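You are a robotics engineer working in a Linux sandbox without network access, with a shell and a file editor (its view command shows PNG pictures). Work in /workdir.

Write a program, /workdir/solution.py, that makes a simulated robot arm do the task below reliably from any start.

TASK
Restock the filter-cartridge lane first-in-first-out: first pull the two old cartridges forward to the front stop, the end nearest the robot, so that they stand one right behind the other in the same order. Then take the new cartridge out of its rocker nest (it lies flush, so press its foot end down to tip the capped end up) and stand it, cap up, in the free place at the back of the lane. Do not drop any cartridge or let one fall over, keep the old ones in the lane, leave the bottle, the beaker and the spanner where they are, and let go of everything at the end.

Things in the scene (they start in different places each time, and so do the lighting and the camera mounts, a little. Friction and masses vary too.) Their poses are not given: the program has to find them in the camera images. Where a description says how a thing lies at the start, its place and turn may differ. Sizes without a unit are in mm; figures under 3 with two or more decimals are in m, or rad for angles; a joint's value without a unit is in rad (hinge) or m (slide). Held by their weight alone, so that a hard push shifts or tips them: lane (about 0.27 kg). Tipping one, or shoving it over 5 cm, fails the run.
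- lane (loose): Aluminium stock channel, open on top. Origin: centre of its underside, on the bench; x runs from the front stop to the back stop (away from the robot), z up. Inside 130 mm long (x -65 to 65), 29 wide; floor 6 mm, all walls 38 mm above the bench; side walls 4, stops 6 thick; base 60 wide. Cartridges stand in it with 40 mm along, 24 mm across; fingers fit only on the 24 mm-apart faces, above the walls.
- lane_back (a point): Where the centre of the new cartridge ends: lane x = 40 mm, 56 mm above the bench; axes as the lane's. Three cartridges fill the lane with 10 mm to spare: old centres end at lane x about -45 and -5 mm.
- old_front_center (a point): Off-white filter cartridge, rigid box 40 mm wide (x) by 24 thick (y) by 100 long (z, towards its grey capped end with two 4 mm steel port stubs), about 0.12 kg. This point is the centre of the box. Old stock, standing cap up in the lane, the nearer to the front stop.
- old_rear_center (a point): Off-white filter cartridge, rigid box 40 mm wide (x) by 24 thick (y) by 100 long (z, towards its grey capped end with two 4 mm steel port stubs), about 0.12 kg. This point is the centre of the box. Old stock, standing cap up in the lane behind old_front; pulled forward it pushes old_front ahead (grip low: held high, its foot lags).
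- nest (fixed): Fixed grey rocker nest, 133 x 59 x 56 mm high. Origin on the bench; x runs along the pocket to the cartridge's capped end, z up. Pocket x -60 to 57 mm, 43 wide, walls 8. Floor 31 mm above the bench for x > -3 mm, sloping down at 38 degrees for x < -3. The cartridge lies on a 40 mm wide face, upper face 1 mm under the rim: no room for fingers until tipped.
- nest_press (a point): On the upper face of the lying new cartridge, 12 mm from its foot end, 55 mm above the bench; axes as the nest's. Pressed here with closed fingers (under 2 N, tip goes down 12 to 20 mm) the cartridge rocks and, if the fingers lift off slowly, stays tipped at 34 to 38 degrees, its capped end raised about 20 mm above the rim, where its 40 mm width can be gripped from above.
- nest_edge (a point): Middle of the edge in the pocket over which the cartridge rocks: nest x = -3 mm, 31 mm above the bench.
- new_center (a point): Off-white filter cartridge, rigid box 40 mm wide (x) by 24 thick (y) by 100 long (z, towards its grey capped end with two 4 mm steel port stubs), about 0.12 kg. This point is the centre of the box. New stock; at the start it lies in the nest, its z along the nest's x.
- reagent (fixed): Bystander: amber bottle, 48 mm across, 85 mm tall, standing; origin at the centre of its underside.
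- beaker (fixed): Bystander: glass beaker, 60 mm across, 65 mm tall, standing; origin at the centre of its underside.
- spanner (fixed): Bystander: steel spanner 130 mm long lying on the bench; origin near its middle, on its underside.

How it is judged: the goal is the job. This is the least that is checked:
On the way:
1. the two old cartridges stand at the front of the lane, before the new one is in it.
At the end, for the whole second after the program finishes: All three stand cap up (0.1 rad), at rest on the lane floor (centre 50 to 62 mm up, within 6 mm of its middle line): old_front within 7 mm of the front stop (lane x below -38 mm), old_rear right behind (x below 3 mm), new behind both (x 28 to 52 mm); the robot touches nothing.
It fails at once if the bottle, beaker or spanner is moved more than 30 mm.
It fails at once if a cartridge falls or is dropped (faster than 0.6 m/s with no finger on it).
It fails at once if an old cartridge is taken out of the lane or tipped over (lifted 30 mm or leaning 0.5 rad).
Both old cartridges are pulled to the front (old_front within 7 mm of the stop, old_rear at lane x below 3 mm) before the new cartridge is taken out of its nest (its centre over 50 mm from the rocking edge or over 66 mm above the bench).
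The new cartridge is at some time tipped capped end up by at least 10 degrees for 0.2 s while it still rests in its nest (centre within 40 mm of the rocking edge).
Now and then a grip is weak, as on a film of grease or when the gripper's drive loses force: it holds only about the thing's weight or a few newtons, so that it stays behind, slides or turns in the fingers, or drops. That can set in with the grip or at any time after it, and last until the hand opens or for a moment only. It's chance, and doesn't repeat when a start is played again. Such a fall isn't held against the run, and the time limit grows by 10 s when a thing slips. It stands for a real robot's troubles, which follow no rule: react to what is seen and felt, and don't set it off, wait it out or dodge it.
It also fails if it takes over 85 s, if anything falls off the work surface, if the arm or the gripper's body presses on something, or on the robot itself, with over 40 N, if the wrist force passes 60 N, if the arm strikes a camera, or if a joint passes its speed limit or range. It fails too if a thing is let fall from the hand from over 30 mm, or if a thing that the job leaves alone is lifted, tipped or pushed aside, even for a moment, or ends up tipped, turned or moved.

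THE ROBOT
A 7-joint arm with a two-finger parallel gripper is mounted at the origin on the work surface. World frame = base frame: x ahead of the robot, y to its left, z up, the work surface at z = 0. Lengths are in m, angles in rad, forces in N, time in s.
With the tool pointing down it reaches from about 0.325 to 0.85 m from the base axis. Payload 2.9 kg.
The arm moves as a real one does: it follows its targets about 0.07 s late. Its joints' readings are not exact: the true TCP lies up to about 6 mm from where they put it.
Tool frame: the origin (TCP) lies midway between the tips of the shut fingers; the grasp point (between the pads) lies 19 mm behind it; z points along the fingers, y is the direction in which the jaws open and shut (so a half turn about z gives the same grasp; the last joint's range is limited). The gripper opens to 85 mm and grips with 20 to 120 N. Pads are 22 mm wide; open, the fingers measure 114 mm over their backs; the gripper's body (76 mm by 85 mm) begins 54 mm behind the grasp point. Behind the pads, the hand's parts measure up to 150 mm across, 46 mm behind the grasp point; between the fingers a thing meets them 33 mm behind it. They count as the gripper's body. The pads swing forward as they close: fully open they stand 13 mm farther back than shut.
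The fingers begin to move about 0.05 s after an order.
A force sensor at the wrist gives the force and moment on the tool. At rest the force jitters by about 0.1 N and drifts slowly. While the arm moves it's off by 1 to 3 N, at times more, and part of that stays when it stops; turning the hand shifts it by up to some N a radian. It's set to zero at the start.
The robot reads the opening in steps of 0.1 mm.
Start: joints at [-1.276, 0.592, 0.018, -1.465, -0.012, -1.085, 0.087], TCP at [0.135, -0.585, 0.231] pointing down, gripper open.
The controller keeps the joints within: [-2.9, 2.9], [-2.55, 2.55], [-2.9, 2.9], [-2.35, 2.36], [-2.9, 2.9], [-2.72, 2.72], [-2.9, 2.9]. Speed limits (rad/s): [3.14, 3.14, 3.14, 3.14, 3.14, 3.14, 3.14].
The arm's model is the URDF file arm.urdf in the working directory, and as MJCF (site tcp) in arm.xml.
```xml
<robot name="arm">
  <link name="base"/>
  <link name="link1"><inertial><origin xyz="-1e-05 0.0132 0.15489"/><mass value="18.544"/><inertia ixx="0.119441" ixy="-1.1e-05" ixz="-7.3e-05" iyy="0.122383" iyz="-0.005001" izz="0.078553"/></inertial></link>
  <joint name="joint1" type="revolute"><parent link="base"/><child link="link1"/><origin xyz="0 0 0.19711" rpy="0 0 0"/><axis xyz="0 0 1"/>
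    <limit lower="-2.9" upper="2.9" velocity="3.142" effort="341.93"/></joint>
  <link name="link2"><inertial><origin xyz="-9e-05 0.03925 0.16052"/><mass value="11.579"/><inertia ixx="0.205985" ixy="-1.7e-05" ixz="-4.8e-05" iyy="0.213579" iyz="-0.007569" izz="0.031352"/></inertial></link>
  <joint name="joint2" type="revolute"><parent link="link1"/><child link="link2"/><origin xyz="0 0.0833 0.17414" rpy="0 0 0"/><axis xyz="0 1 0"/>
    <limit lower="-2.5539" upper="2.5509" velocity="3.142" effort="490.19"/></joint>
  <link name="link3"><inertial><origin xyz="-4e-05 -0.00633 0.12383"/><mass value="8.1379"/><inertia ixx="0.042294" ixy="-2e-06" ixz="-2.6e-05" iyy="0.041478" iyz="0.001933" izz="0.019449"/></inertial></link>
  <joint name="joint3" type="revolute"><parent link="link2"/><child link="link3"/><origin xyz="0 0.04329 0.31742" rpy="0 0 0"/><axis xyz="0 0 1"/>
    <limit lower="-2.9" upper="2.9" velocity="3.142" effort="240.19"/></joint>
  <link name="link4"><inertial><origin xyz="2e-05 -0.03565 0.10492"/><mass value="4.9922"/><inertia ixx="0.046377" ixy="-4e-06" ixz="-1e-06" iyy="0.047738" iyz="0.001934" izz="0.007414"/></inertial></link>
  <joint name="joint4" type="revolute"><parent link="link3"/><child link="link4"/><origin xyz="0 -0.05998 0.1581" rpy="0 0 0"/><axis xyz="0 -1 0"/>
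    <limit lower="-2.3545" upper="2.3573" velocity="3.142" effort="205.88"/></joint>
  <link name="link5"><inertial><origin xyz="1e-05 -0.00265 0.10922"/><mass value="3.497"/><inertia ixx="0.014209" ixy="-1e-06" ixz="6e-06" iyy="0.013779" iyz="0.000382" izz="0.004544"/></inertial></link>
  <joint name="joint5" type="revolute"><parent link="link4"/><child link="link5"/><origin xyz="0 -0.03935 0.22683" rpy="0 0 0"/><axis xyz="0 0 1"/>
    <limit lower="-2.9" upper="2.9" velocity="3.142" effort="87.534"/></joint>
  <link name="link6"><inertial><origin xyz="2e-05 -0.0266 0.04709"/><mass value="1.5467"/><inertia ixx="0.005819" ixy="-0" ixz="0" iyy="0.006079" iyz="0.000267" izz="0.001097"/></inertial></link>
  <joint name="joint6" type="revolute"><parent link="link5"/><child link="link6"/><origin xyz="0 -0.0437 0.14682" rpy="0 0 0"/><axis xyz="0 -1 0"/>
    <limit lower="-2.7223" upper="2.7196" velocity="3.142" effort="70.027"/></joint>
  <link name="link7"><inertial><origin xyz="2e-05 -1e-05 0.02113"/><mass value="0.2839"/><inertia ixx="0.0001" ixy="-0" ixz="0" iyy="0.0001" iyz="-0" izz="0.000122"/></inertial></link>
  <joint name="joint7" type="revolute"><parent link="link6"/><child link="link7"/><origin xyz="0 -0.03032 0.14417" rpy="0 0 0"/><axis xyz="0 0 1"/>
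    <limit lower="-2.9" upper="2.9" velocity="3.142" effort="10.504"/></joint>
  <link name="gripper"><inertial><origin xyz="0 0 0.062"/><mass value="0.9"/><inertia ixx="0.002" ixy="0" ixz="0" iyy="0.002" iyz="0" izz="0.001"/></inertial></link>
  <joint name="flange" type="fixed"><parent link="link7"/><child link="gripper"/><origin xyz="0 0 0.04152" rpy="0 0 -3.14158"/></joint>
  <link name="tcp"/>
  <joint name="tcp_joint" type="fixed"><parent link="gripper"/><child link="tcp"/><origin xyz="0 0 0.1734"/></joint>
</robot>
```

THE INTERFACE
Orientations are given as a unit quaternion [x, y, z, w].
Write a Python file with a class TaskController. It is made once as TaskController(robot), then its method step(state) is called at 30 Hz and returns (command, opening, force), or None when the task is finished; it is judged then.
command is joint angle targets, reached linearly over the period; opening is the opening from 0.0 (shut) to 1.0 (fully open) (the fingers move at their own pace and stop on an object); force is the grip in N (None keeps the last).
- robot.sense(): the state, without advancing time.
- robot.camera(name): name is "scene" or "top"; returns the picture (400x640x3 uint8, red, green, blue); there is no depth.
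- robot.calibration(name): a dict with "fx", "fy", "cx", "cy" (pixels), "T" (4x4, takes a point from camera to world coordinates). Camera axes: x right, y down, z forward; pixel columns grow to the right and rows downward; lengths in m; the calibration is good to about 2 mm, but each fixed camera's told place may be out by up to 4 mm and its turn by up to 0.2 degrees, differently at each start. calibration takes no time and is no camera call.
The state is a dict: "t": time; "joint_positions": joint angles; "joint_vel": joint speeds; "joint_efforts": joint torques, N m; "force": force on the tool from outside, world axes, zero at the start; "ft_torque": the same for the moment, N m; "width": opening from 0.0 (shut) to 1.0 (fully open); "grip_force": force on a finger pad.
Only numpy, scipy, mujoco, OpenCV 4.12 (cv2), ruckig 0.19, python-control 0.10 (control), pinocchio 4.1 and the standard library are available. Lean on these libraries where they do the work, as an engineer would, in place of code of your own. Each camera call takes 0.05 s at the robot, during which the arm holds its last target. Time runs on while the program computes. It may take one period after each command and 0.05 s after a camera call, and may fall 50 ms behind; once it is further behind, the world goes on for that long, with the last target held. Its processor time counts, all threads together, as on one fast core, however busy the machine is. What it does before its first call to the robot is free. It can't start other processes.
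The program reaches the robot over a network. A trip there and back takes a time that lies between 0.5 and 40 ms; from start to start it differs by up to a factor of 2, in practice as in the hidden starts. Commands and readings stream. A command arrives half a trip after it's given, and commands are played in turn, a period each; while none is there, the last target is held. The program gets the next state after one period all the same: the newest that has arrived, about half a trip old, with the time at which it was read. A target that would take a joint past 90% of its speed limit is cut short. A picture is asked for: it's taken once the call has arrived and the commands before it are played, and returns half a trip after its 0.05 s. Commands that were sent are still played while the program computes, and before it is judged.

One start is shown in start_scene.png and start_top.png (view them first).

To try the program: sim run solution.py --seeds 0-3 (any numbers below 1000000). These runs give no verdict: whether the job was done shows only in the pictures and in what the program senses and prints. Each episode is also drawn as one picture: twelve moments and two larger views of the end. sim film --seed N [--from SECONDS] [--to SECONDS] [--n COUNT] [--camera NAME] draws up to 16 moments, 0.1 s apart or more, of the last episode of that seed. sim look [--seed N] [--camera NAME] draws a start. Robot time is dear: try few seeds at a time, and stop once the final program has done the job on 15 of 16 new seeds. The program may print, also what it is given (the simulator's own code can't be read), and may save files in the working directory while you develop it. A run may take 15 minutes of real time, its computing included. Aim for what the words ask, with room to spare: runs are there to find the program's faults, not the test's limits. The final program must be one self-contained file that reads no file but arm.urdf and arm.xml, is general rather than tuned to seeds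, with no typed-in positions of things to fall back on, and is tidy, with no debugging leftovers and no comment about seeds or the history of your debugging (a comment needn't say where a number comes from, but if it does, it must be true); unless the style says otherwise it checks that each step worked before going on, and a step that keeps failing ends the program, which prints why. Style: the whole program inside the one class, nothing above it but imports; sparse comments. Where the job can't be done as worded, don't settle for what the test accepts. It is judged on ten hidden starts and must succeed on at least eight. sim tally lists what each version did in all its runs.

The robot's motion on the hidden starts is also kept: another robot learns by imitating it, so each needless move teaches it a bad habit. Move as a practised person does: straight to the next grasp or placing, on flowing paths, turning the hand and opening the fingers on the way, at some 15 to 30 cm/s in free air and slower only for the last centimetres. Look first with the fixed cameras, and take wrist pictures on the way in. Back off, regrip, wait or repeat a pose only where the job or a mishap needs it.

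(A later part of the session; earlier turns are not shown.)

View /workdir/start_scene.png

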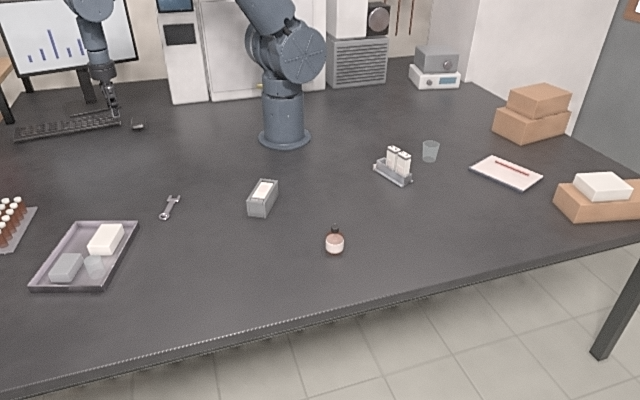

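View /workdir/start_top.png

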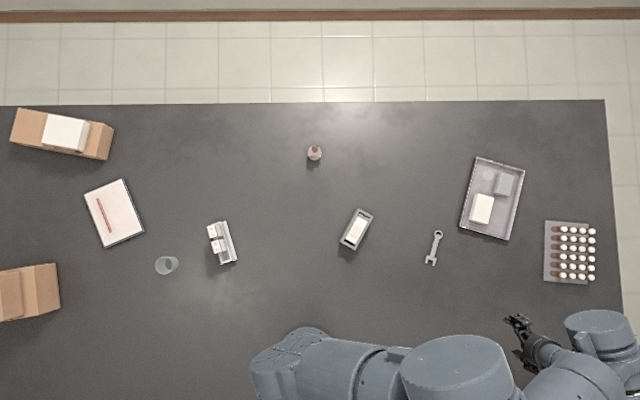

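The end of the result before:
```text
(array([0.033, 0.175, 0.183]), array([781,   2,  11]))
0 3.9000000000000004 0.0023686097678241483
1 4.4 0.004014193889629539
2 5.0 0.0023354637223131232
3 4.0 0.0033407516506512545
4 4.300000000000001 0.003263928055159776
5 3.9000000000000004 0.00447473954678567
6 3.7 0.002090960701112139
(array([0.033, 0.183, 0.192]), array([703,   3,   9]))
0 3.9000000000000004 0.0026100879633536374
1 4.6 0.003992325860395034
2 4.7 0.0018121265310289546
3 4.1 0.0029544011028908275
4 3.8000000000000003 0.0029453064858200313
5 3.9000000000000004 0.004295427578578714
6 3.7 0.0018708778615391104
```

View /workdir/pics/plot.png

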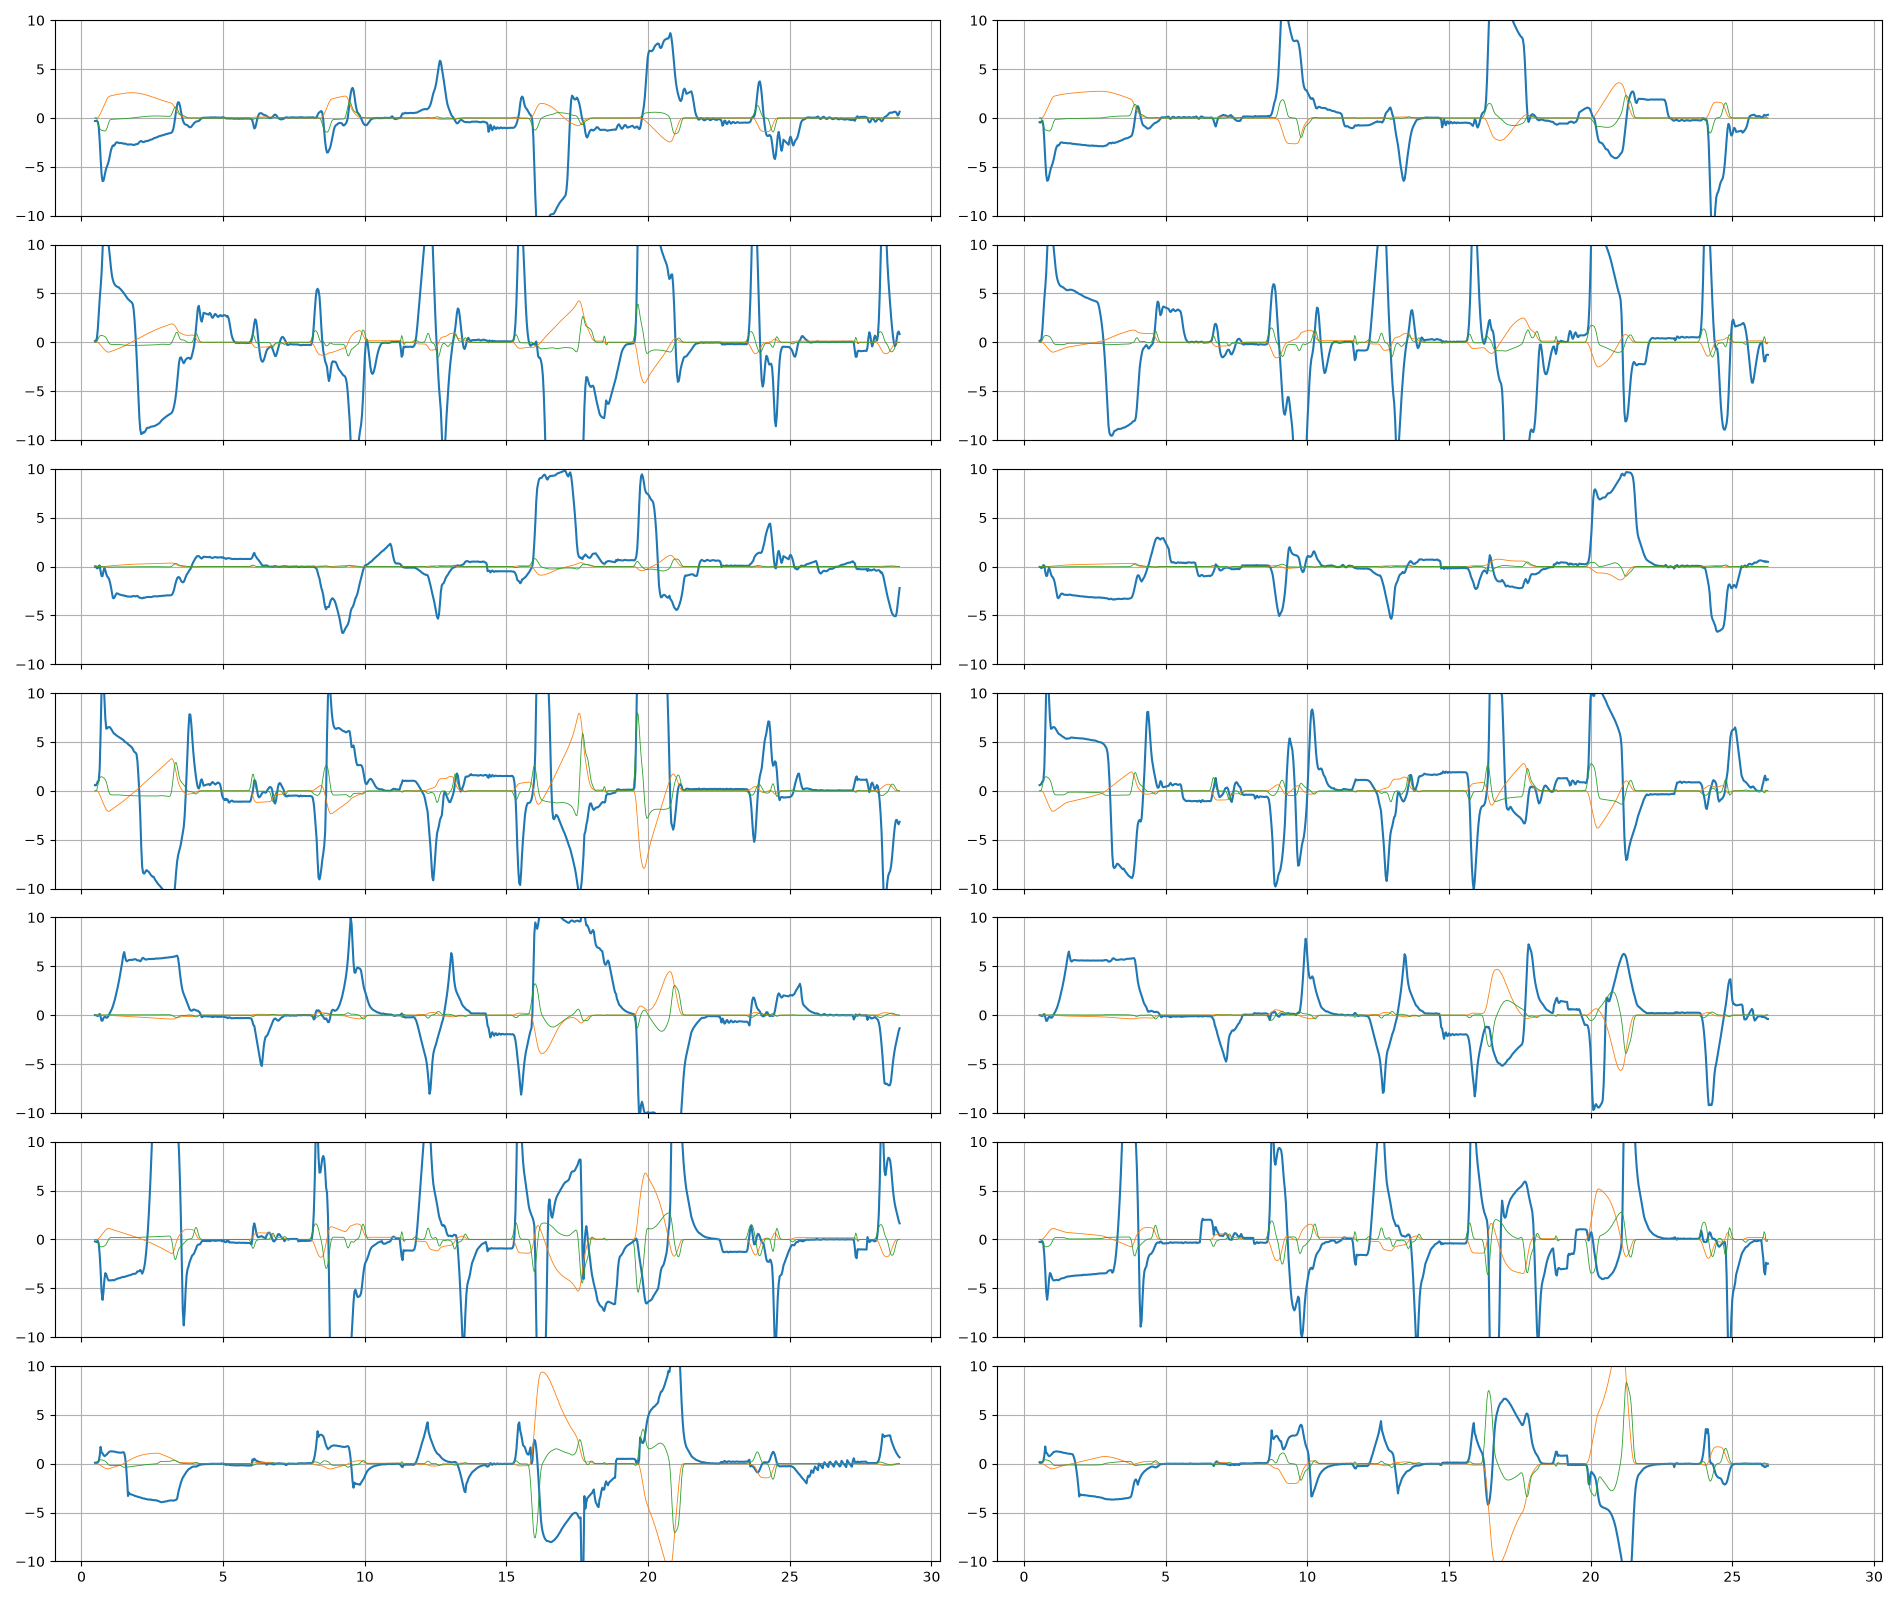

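```bash
cd /workdir; cat > solution.py <<'E'
import cv2
import mujoco
import numpy as np
from scipy.ndimage import gaussian_filter1d
from scipy.optimize import least_squares
from scipy.spatial.transform import Rotation


class TaskController:
    """Restocks the lane: pull the old cartridges forward, tip the new one, stand it on the
    bench, take it by its other faces (the only grip that fits the lane) and put it in."""

    class Mishap(Exception):
        pass

    DT = 1 / 30
    STROKE = 0.085
    FAST = 0.28
    GRIP = 50.0
    TURN_RADIUS = 0.18
    HOLD_HEIGHT = 0.067
    TIPPED = np.radians(37)
    SUBPIXELS = 5

    # Boxes as (low corner, high corner) in the frame of the thing.
    LANE = np.array([[-71, -30, 0, 71, -18.5, 6], [-71, 18.5, 0, 71, 30, 6], [-65, -14.5, 0, 65, 14.5, 6],
                     [-65, -18.5, 6, 65, -14.5, 38], [-65, 14.5, 6, 65, 18.5, 38],
                     [-71, -18.5, 0, -65, 18.5, 38], [65, -18.5, 0, 71, 18.5, 38]]) / 1000
    NEST = np.array([[-60, -21.5, 0, -3, 21.5, 2], [-3, -21.5, 0, 57, 21.5, 31],
                     [-60, -29.5, 0, 57, -21.5, 56], [-60, 21.5, 0, 57, 29.5, 56],
                     [-68, -29.5, 0, -60, 29.5, 56], [57, -29.5, 0, 65, 29.5, 56]]) / 1000
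    CARTRIDGE = np.array([[-20, -12, -50, 20, 12, 42], [-20, -12, 42, 20, 12, 50],
                          [-13, -3, 50, -7, 3, 54], [7, -3, 50, 13, 3, 54]]) / 1000
    CORNERS = np.array([[i & 1, i >> 1 & 1, i >> 2] for i in range(8)], float)
    FACES = np.array([[0, 2, 6, 4], [0, 1, 5, 4], [0, 1, 3, 2], [1, 3, 7, 5], [2, 3, 7, 6], [4, 5, 7, 6]])

    def __init__(self, robot):
        cv2.setNumThreads(1)
        self.robot = robot
        self.model = mujoco.MjModel.from_xml_path("arm.xml")
        self.data = mujoco.MjData(self.model)
        self.opening = self.STROKE
        self.bias = np.zeros(3)
        self.job = self.restock()

    # ---- geometry

    @staticmethod
    def frame(x=0.0, y=0.0, z=0.0, yaw=0.0, pitch=0.0, roll=0.0):
        (a, b, c), (d, e, f) = np.cos([yaw, pitch, roll]), np.sin([yaw, pitch, roll])
        return np.array([[a * b, a * e * f - d * c, a * e * c + d * f, x],
                         [d * b, d * e * f + a * c, d * e * c - a * f, y],
                         [-e, b * f, b * c, z], [0, 0, 0, 1]])

    def solid(self, pose, boxes):
        local = boxes[:, None, :3] + self.CORNERS * (boxes[:, None, 3:] - boxes[:, None, :3])
        return local @ pose[:3, :3].T + pose[:3, 3]

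    def lane_solid(self, lane, olds):
        """lane: (x, y, yaw); olds: (x, y, lean) in the lane, front one first."""
        pose = self.frame(*lane[:2], 0, lane[2])
        return np.concatenate([self.solid(pose, self.LANE)] + [
            self.solid(pose @ self.frame(x, y, 0.006 + 0.05 * np.cos(lean) + 0.02 * abs(np.sin(lean)), 0, lean), self.CARTRIDGE)
            for x, y, lean in np.reshape(olds, (-1, 3))])

    def in_nest(self, tilt, slide):
        return self.frame(-0.003, 0, 0.031, 0, -tilt) @ self.frame(0.003 + slide, 0, 0.012, np.pi / 2, 0, np.pi / 2)

    HP = dict(padx=11, padt=7.5, pb=13, fx=13.5, ft=12, cx=13.5, ct=11, sx=19.5, st=11, dx=10, dt=13, bx=30, by=38, bz=-90, r=37.5, rz=-112, cy=25.5, dy=31.5)

    def hand_solid(self, pose, width):
        """Outline of the gripper's linkage and body; the numbers are (y, z) in mm in the tool frame."""
        h = self.HP
        pad = width * 500
        swing = np.arcsin((pad - 5.7) / 57.5)
        knuckle = -101.7 + 57.5 * np.cos(swing)
        crank = (30.6 + h["dy"] * np.cos(0.58 - swing), -107.7 + h["dy"] * np.sin(0.58 - swing))
        links = [((pad + h["padt"] / 2, knuckle + 44.5), (pad + h["padt"] / 2, knuckle + 22), h["padt"], h["padx"]),
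                 ((pad + h["pb"] / 2, knuckle + 22), (pad + h["pb"] / 2, knuckle), h["pb"], h["padx"]),
                 ((pad + 4, knuckle + 1), (pad + h["cy"] + 3, knuckle - 7.5), h["ft"], h["fx"]),
                 ((pad + h["cy"], knuckle - 6.5), (crank[0] + 1, crank[1] - 4), h["ct"], h["cx"]),
                 ((pad + 7.5, knuckle), (13.2, -101.7), h["st"], h["sx"]),
                 (crank, (30.6, -107.7), h["dt"], h["dx"])]
        parts = []
        for side in (-1, 1):
            for (y0, z0), (y1, z1), thick, half in links:
                link = self.frame(0, side * y0 / 1000, z0 / 1000, roll=np.arctan2(z1 - z0, side * (y1 - y0)))
                box = np.array([[-half, 0, -thick / 2, half, np.hypot(y1 - y0, z1 - z0), thick / 2]])
                parts.append(self.solid(pose @ link, box / 1000))
        parts.append(self.solid(pose, np.array([[-h["bx"]/2, -h["by"], -125, h["bx"]/2, h["by"], h["bz"]-10],[-h["bx"], -16, -125, h["bx"], 16, h["bz"]]]) / 1000))
        r=h["r"]
        for yaw in np.arange(4) * np.pi / 4:
            parts.append(self.solid(pose @ self.frame(yaw=yaw), np.array([[-r, -r*.414, -200, r, r*.414, h["rz"]]]) / 1000))
        return np.concatenate(parts)

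    # ---- vision

    @staticmethod
    def make_camera(calibration, nudge=np.zeros(6)):
        c = calibration
        pose = c["T"].copy()
        pose[:3, :3] = cv2.Rodrigues(nudge[3:])[0] @ pose[:3, :3]
        pose[:3, 3] += nudge[:3]
        K = np.array([[c["fx"], 0, c["cx"]], [0, c["fy"], c["cy"]], [0, 0, 1]])
        return {"P": K @ np.linalg.inv(pose)[:3], "eye": pose[:3, 3]}

    @staticmethod
    def project(camera, points):
        h = points @ camera["P"][:, :3].T + camera["P"][:, 3]
        return h[..., :2] / h[..., 2:]

    def paint_order(self, camera, boxes):
        """The visible faces as (box, face), hindmost first, ordered by separating planes."""
        axes = boxes[:, [1, 2, 4]] - boxes[:, :1]
        size = np.linalg.norm(axes, axis=2)
        axes = axes / size[..., None]
        origin = np.einsum("iab,ib->ia", axes, boxes[:, 0])
        local = (axes.reshape(-1, 3) @ boxes.reshape(-1, 3).T).reshape(len(boxes), 3, -1, 8) - origin[..., None, None]
        eye = axes @ camera["eye"] - origin
        seen = np.hstack([eye < 0, eye > size])
        gaps = np.hstack([-local.max(3), local.min(3) - size[..., None]])
        gap, behind = gaps.max(1), np.take_along_axis(seen, gaps.argmax(1), 1)
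        uv = self.project(camera, boxes)
        meet = (uv.min(1)[:, None] < uv.max(1)).all(2)
        covers = np.where(gap >= gap.T, ~behind, behind.T) & meet & meet.T & (np.maximum(gap, gap.T) > -0.004)
        np.fill_diagonal(covers, False)
        count, order = covers.sum(1), []
        for _ in boxes:
            i = count.argmin()
            count -= covers[:, i]
            count[i] = 2 * len(boxes)
            order += [(i, face) for face in np.flatnonzero(seen[i])]
        return np.array(order)

    def paint(self, canvas, camera, boxes, order, tones, origin):
        uv = (self.project(camera, boxes) - origin + 0.5) * self.SUBPIXELS - 0.5
        quads = np.rint(uv[order[:, :1], self.FACES[order[:, 1]]] * 16).astype(np.int32)
        for quad, tone in zip(quads, tones.tolist()):
            cv2.fillConvexPoly(canvas, quad, tone, cv2.LINE_8, 4)
        return canvas

    @staticmethod
    def optics(image, blur):
        image = cv2.GaussianBlur(image, (0, 0), np.hypot(0.55, blur))
        return 1.5 * image - 0.5 * cv2.GaussianBlur(image, (7, 7), 1.0)

    def compare(self, camera, grey, scene, x, steps, blur):
        """Draws scene(x) = (boxes in focus, other boxes, hand boxes) with the best-fitting shade on each
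        face; returns the weighted Jacobian and residual against the picture, and the misfit."""
        focus, others, hand = scene(x)
        uv = self.project(camera, np.concatenate([focus, hand[:14]])).reshape(-1, 2)
        low = np.clip(uv.min(0).astype(int) - 5, 0, np.array(grey.shape[::-1]) - 9)
        high = np.maximum(uv.max(0).astype(int) + 7, low + 9)
        image = grey[low[1]:high[1], low[0]:high[0]]
        (rows, cols), n = image.shape, self.SUBPIXELS
        boxes = np.concatenate([focus, others, hand])
        order = self.paint_order(camera, boxes)
        shaded = order[:, 0] < len(boxes) - len(hand)
        label = np.where(shaded, 1 + np.cumsum(shaded), 1)
        count = label.max() + 1
        labels = self.paint(np.zeros((rows * n, cols * n), np.uint8), camera, boxes, order, label, low)
        cell = np.arange(rows * n)[:, None] // n * cols + np.arange(cols * n) // n
        cover = np.bincount((cell * count + labels).ravel(), minlength=rows * cols * count)
        cover = cover.reshape(rows, cols, count).astype(np.float32) / n ** 2
        covered = (cover[..., 0] < 0.9).astype(np.uint8)
        bench = (cv2.dilate(covered, None, iterations=1 + (blur > 0.8)) == 0).astype(np.float32)
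        back = ((cv2.GaussianBlur(image * bench, (0, 0), 1.5 + blur) + 1e-4 * image.mean())
                / (cv2.GaussianBlur(bench, (0, 0), 1.5 + blur) + 1e-4))
        used = cv2.dilate(covered, None, iterations=2) > 0
        if blur:
            image = cv2.GaussianBlur(image, (0, 0), blur)
        A = self.optics(cover, blur)[used]
        A, target = A[:, 1:], image[used] - A[:, 0] * back[used]
        weight = np.ones(len(A), np.float32)
        for _ in range(3):
            weighted = A.T * weight
            normal = weighted @ A + 0.02 * np.eye(count - 1)
            tones = np.linalg.solve(normal, weighted @ target + 0.02 * image.mean())
            residual = target - A @ tones
            weight = (1 / (1 + (residual / 20) ** 2)).astype(np.float32)
        tones = np.clip(tones, 0, 255)[label - 1]
        canvas = cv2.resize(np.clip(back, 0, 255).astype(np.uint8), labels.shape[::-1], interpolation=cv2.INTER_NEAREST)

        def drawn(x):
            fine = self.paint(canvas.copy(), camera, np.concatenate(scene(x)), order, tones, low)
            return cv2.resize(fine, (cols, rows), interpolation=cv2.INTER_AREA).astype(np.float32)

        self.dbg = image, drawn(x)
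        slopes = np.dstack([(drawn(x + step) - drawn(x - step)) / np.float32(2 * step.sum()) for step in steps])
        J = self.optics(slopes, blur)[used].reshape(len(A), -1)
        J = J - A @ np.linalg.solve(normal, weighted @ J)
        scale = np.sqrt(weight) / 30
        return J * scale[:, None], residual * scale, np.mean(np.log1p((residual / 20) ** 2))

    def fit(self, views, scene, start, spread, blurs=(1.2, 0.8, 0.5, 0, 0)):
        """Gauss-Newton fit of scene(x, view number) to the pictures. spread is the prior's: zero
        fixes a parameter, and 0.05 or more marks an angle."""
        start, spread = np.array(start, float), np.array(spread, float)
        free = spread > 0
        steps = np.diag(np.where(spread < 0.05, 0.001, 0.02))[free]
        x = start.copy()
        for blur in blurs:
            H, g, misfit = np.diag(spread[free] ** -2), (start - x)[free] / spread[free] ** 2, 0
            for i, (camera, grey) in enumerate(views):
                J, residual, cost = self.compare(camera, grey, lambda p: scene(p, i), x, steps, blur)
                H, g, misfit = H + J.T @ J, g + J.T @ residual, misfit + cost / len(views)
            x[free] += 1.3 * np.linalg.solve(H, g)
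        return x, misfit

    # ---- arm

    def forward(self, q):
        self.data.qpos[:] = q
        mujoco.mj_kinematics(self.model, self.data)
        pose = np.eye(4)
        pose[:3, :3] = self.data.site("tcp").xmat.reshape(3, 3)
        pose[:3, 3] = self.data.site("tcp").xpos + self.bias
        return pose

    def restock(self):
        yield
E
cat > dev/t2.py <<'E'
import sys,pickle,time;sys.path.insert(0,'.')
from solution import *
np.set_printoptions(precision=1,suppress=True,linewidth=150)
v=TaskController(None);E=np.zeros((0,8,3));tiles=[];cases=[]
for tag in("44207","42704"):
    g=pickle.load(open(f"data/p_{tag}.pkl","rb"));cam=g["cams"][1];n,l=g["fit"]
    lane=np.r_[l[2:5]];N=v.frame(*n[2:4],0,n[4]);L=v.frame(*l[2:4],0,l[4])
    for name,ims,s in g["pics"][1:]:
        grey=cv2.cvtColor(ims[1],cv2.COLOR_RGB2GRAY).astype(np.float32)
        T=v.forward(s["joint_positions"]);w=s["width"]*.085;hand=v.hand_solid(T,w)
        d=T[:3,3]-cam["eye"];d/=np.linalg.norm(d);u=np.cross(d,[0,0,1]);u/=np.linalg.norm(u);up=np.cross(u,d);B=np.array([u,up])
        b0=B@np.r_[l[2:4]-(.6*l[:2]+.4*l[2:4]),0]
        t=time.time()
        if name in("pre_old","grip_old","pulled","released"):
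            o=[l[5],l[7],0,l[6],l[8],0] if "old" in name else [-.045,0,0,-.005,0,0]
            sc=lambda p,i,B=B,hand=hand:(v.lane_solid(p[2:5],p[5:]),E,hand+p[:2]@B)
            x,c=v.fit([(cam,grey)],sc,np.r_[b0,lane,o],[.01,.01,.003,.003,.05,.005,0,0,.005,.003,.1])
            print(tag,name,x[:2]*1e3,(x[2:5]-lane)*1e3,x[5:]*1e3,round(c,3),round(time.time()-t,3))
            rest=v.lane_solid(x[2:5],x[5:])
        elif name in("pressed","pre_new","grip_new"):
            sc=lambda p,i,B=B,hand=hand:(np.concatenate([v.solid(N,v.NEST),v.solid(N@v.in_nest(p[2],p[3]),v.CARTRIDGE)]),E,hand+p[:2]@B)
            x,c=v.fit([(cam,grey)],sc,np.r_[b0,.64,0],[.01,.01,.1,.005])
            print(tag,name,x[:2]*1e3,np.degrees(x[2]).round(1),x[3:]*1e3,round(c,3),round(time.time()-t,3))
            rest=sc(x,0)[0]
        else: continue
        cases.append((cam,grey,T,w,B,x[:2],rest))
        a=np.zeros((100,160));i,j=v.dbg;i=i[:100,:80];j=j[:100,:80];a[:i.shape[0],:i.shape[1]]=i;a[:i.shape[0],80:80+i.shape[1]]=j;tiles.append(a)
pickle.dump(cases,open("data/cases.pkl","wb"))
while len(tiles)%3:tiles.append(tiles[0]*0)
cv2.imwrite("pics/f.png",cv2.resize(np.vstack([np.hstack(tiles[i:i+3]) for i in range(0,len(tiles),3)]).clip(0,255).astype(np.uint8),None,fx=4,fy=4,interpolation=cv2.INTER_CUBIC))
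E
OPENBLAS_NUM_THREADS=1 python dev/t2.py
```

View /workdir/pics/f.png

```text
44207 pre_old [-0.6  5.7] [ 1.4 -0.1 -2.9] [-20.7  -0.1   0.   40.9   0.3   6.3] 0.471 0.065
44207 grip_old [-0.3  5.7] [1.1 0.1 0.6] [-19.4  -0.1   0.   43.3   1.2 -30.4] 0.452 0.049
44207 pulled [-0.1  6.5] [ 0.2  0.3 -3.6] [-45.7   0.    0.   -9.    0.8  -9.5] 0.458 0.053
44207 released [0.2 6.5] [ 0.2  0.3 -3.5] [-45.5   0.    0.   -2.8   1.5 -37.7] 0.475 0.057
44207 pressed [1.6 8.5] 45.2 [-3.6] 0.506 0.029
44207 pre_new [0.9 8.2] 45.8 [8.1] 0.514 0.033
44207 grip_new [1.1 8.9] 39.5 [-2.9] 0.486 0.031
42704 pre_old [1.6 2.7] [  0.1   0.6 -11.6] [-7.3 -0.4  0.  35.  -2.1 -6.1] 0.833 0.059
42704 grip_old [1.1 1.3] [  0.1   0.6 -13.5] [-8.7 -0.4  0.  33.3  0.5 42.8] 0.761 0.06
42704 pulled [1.5 1.4] [ -2.1   0.5 -11.1] [-41.8   0.    0.   -8.9   4.1  70.1] 0.708 0.059
42704 released [1.4 2.2] [ -1.8   0.6 -11.1] [-41.4   0.    0.   -5.5   0.5  46.3] 0.771 0.06
42704 pressed [ 0.  -1.6] 38.2 [-3.] 0.553 0.035
42704 pre_new [-0.1 -1.5] 36.8 [-1.] 0.756 0.035
42704 grip_new [ 0.  -1.1] 35.3 [-0.4] 0.702 0.032
```

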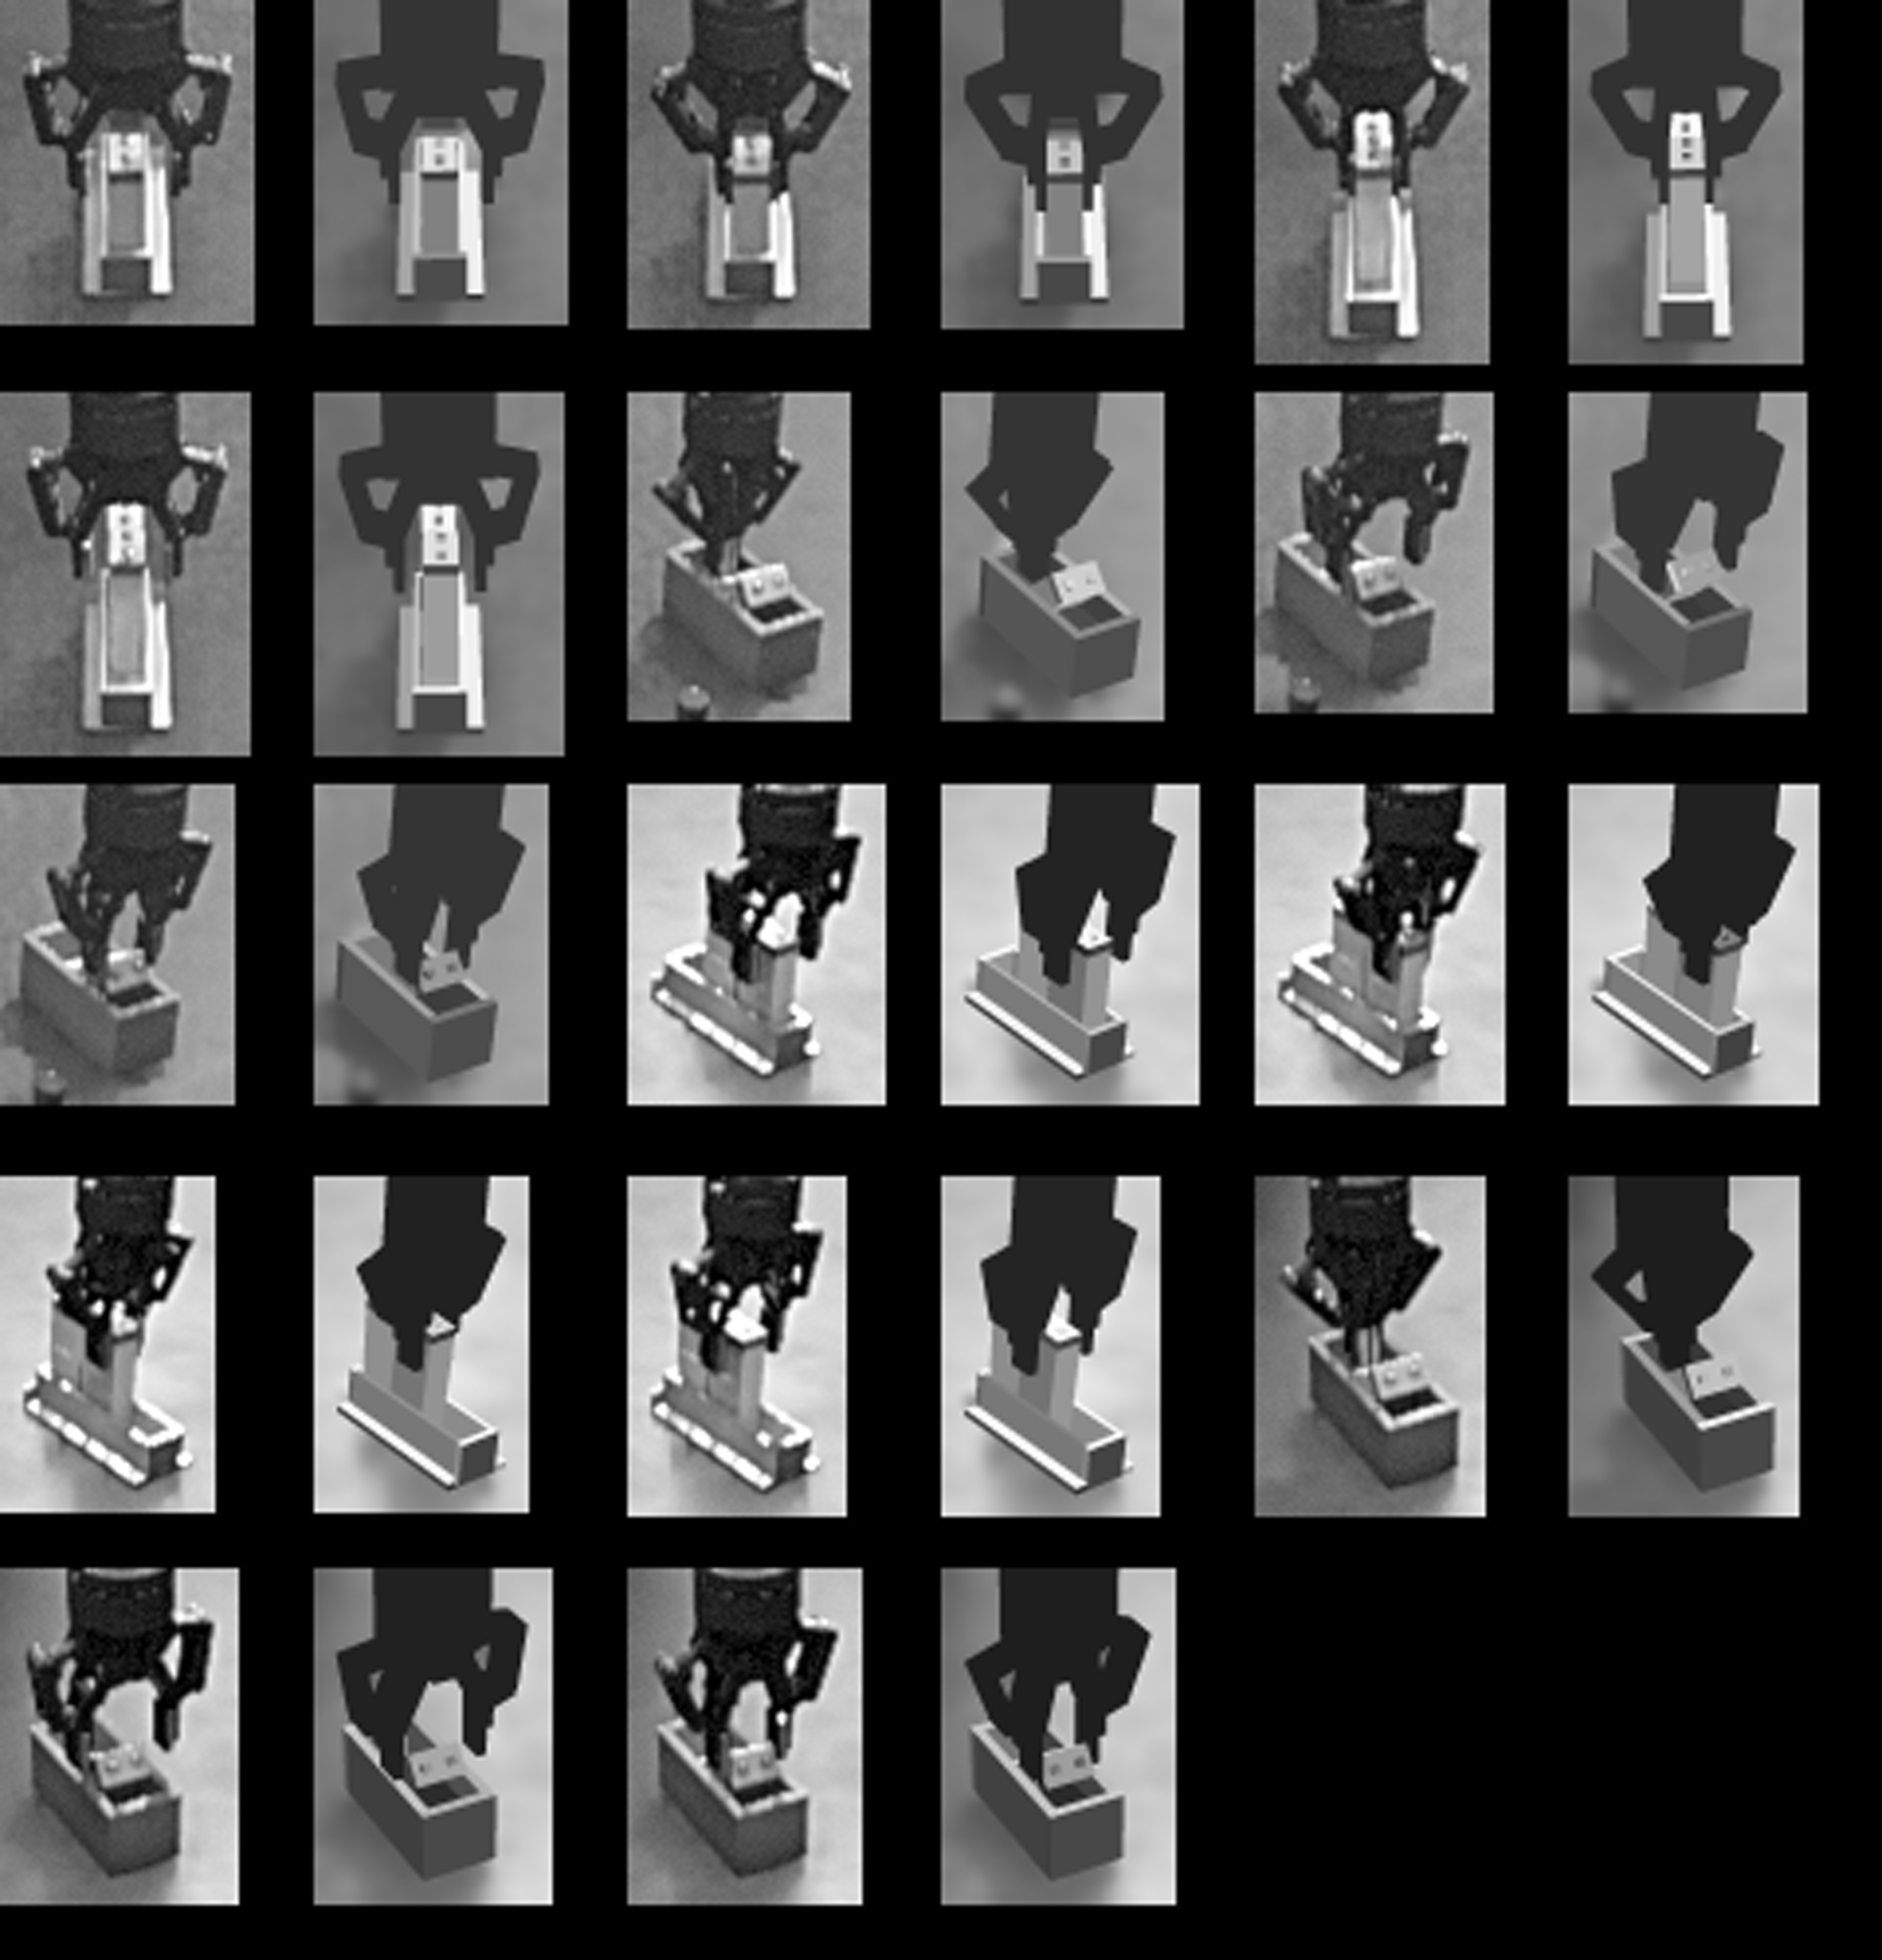

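```bash
cd /workdir; cat > dev/t3.py <<'E'
import sys,pickle,time;sys.path.insert(0,'.')
from solution import *
np.set_printoptions(precision=1,suppress=True,linewidth=150)
E=np.zeros((0,8,3))
class C(TaskController):
    HP=dict(padx=11,padt=7.5,pb=12,pl=22,tip=44.5,fx=13.5,ft=10,cx=13.5,ct=9,sx=17,st=7,dx=6,dt=11,bx=15,by=38,bz=-100,b2x=30,b2y=16,b2z=-90,r=37,rz=-112,cy=25.5,dy=31.5,ce=4,co=1,fe=3,fz=7.5,so=0)
    def hand_solid(self, pose, width):
        h = self.HP
        pad = width * 500
        swing = np.arcsin((pad - 5.7) / 57.5)
        knuckle = -101.7 + 57.5 * np.cos(swing)
        crank = (30.6 + h["dy"] * np.cos(0.58 - swing), -107.7 + h["dy"] * np.sin(0.58 - swing))
        links = [((pad + h["padt"] / 2, knuckle + h["tip"]), (pad + h["padt"] / 2, knuckle + h["pl"]), h["padt"], h["padx"]),
                 ((pad + h["pb"] / 2, knuckle + h["pl"]), (pad + h["pb"] / 2, knuckle), h["pb"], h["padx"]),
                 ((pad + 4, knuckle + 1), (pad + h["cy"] + h["fe"], knuckle - h["fz"]), h["ft"], h["fx"]),
                 ((pad + h["cy"], knuckle - 6.5), (crank[0] + h["co"], crank[1] - h["ce"]), h["ct"], h["cx"]),
                 ((pad + 7.5+h["so"], knuckle), (13.2+h["so"], -101.7), h["st"], h["sx"]),
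                 (crank, (30.6, -107.7), h["dt"], h["dx"])]
        parts = []
        for side in (-1, 1):
            for (y0, z0), (y1, z1), thick, half in links:
                link = self.frame(0, side * y0 / 1000, z0 / 1000, roll=np.arctan2(z1 - z0, side * (y1 - y0)))
                box = np.array([[-half, 0, -thick / 2, half, np.hypot(y1 - y0, z1 - z0), thick / 2]])
                parts.append(self.solid(pose @ link, box / 1000))
        parts.append(self.solid(pose, np.array([[-h["bx"], -h["by"], -125, h["bx"], h["by"], h["bz"]],[-h["b2x"], -h["b2y"], -125, h["b2x"], h["b2y"], h["b2z"]]]) / 1000))
        r=h["r"]
        for yaw in np.arange(4) * np.pi / 4:
            parts.append(self.solid(pose @ self.frame(yaw=yaw), np.array([[-r, -r*.414, -200, r, r*.414, h["rz"]]]) / 1000))
        return np.concatenate(parts)
v=C(None);cases=[list(c) for c in pickle.load(open("data/cases.pkl","rb"))]
def cost():
    t=0
    for cam,grey,T,w,B,b,rest in cases:
        hand=v.hand_solid(T,w)
        J,r,c=v.compare(cam,grey,lambda p:(rest,E,hand+p@B),b,np.eye(2)[:1]*.001,0);t+=(c-.45)*len(r)
    return t/len(cases)
for it in range(5):
    for c in cases:
        cam,grey,T,w,B,b,rest=c;hand=v.hand_solid(T,w)
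        c[5]=v.fit([(cam,grey)],lambda p,i:(rest,E,hand+p@B),b,[.01,.01],(0,0,0))[0]
    best=cost();print(best,np.array([c[5] for c in cases]).T*1e3)
    for k in v.HP:
        for d in (1,-1):
            d*=2 if it<3 else 1
            v.HP[k]+=d;c=cost() if v.HP[k]>1.5 or k in("bz","b2z","rz","ce","co","fe","so") else 1e9
            if c<best:best=c;break
            v.HP[k]-=d
    print(v.HP)
E
time OPENBLAS_NUM_THREADS=1 python dev/t3.py
```

```text
316.2497554210751 [[-0.5 -0.3  0.3  0.1  1.8  1.8  1.6  2.3  1.7  1.9  2.   0.5  0.8  0.7]
 [ 5.7  5.6  6.2  6.2  7.6  9.   8.8  2.9  1.6  1.4  2.5 -2.4 -1.2 -1.1]]
{'padx': 9, 'padt': 7.5, 'pb': 12, 'pl': 24, 'tip': 42.5, 'fx': 11.5, 'ft': 8, 'cx': 13.5, 'ct': 9, 'sx': 17, 'st': 7, 'dx': 4, 'dt': 9, 'bx': 13, 'by': 36, 'bz': -98, 'b2x': 30, 'b2y': 16, 'b2z': -90, 'r': 35, 'rz': -110, 'cy': 25.5, 'dy': 31.5, 'ce': 2, 'co': 1, 'fe': 3, 'fz': 7.5, 'so': 0}
155.1499435698041 [[-0.4 -0.3 -0.  -0.1  1.8  1.8  1.8  2.5  2.2  2.2  2.4  0.5  1.2  1. ]
 [ 5.6  6.1  6.3  6.2  8.2  8.8  8.6  1.4  1.2  0.9  1.2 -1.9 -1.1 -1. ]]
{'padx': 7, 'padt': 9.5, 'pb': 14, 'pl': 24, 'tip': 40.5, 'fx': 9.5, 'ft': 6, 'cx': 13.5, 'ct': 9, 'sx': 17, 'st': 7, 'dx': 2, 'dt': 7, 'bx': 11, 'by': 36, 'bz': -96, 'b2x': 28, 'b2y': 14, 'b2z': -88, 'r': 35, 'rz': -108, 'cy': 25.5, 'dy': 31.5, 'ce': 2, 'co': 1, 'fe': 5, 'fz': 7.5, 'so': 0}
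107.6745207503582 [[-0.4 -0.3 -0.  -0.1  1.7  1.7  1.7  2.6  2.2  2.2  2.4  0.5  1.3  0.9]
 [ 5.4  6.   6.2  6.3  8.2  8.7  8.6  1.   1.   0.7  0.2 -1.9 -1.2 -0.9]]
{'padx': 7, 'padt': 11.5, 'pb': 14, 'pl': 22, 'tip': 40.5, 'fx': 9.5, 'ft': 4, 'cx': 13.5, 'ct': 9, 'sx': 17, 'st': 7, 'dx': 2, 'dt': 5, 'bx': 9, 'by': 38, 'bz': -98, 'b2x': 26, 'b2y': 14, 'b2z': -88, 'r': 35, 'rz': -110, 'cy': 25.5, 'dy': 31.5, 'ce': 2, 'co': 1, 'fe': 5, 'fz': 7.5, 'so': 0}
92.09586019349005 [[-0.3 -0.5  0.  -0.1  1.8  1.7  1.7  2.6  2.3  2.3  2.5  0.5  1.4  1. ]
 [ 5.5  5.9  6.   6.   8.2  8.4  8.6  0.5  0.9  0.7 -0.3 -2.  -1.4 -1.1]]
{'padx': 6, 'padt': 11.5, 'pb': 13, 'pl': 23, 'tip': 40.5, 'fx': 9.5, 'ft': 4, 'cx': 12.5, 'ct': 9, 'sx': 17, 'st': 7, 'dx': 2, 'dt': 5, 'bx': 8, 'by': 38, 'bz': -98, 'b2x': 25, 'b2y': 15, 'b2z': -87, 'r': 35, 'rz': -110, 'cy': 25.5, 'dy': 31.5, 'ce': 1, 'co': 1, 'fe': 5, 'fz': 6.5, 'so': 1}
65.37071368659058 [[-0.3 -0.3 -0.1 -0.1  2.1  1.8  1.9  2.6  2.4  2.5  2.6  1.   1.4  1.2]
 [ 5.4  5.9  6.   5.9  8.1  8.   8.3  0.3  0.3  0.3 -0.2 -2.1 -1.8 -1.4]]
{'padx': 7, 'padt': 11.5, 'pb': 13, 'pl': 24, 'tip': 39.5, 'fx': 8.5, 'ft': 4, 'cx': 12.5, 'ct': 9, 'sx': 16, 'st': 8, 'dx': 2, 'dt': 5, 'bx': 8, 'by': 38, 'bz': -98, 'b2x': 24, 'b2y': 15, 'b2z': -86, 'r': 35, 'rz': -111, 'cy': 25.5, 'dy': 31.5, 'ce': 1, 'co': 1, 'fe': 4, 'fz': 6.5, 'so': 1}

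real	0m17.413s
user	0m17.302s
sys	0m0.082s
```

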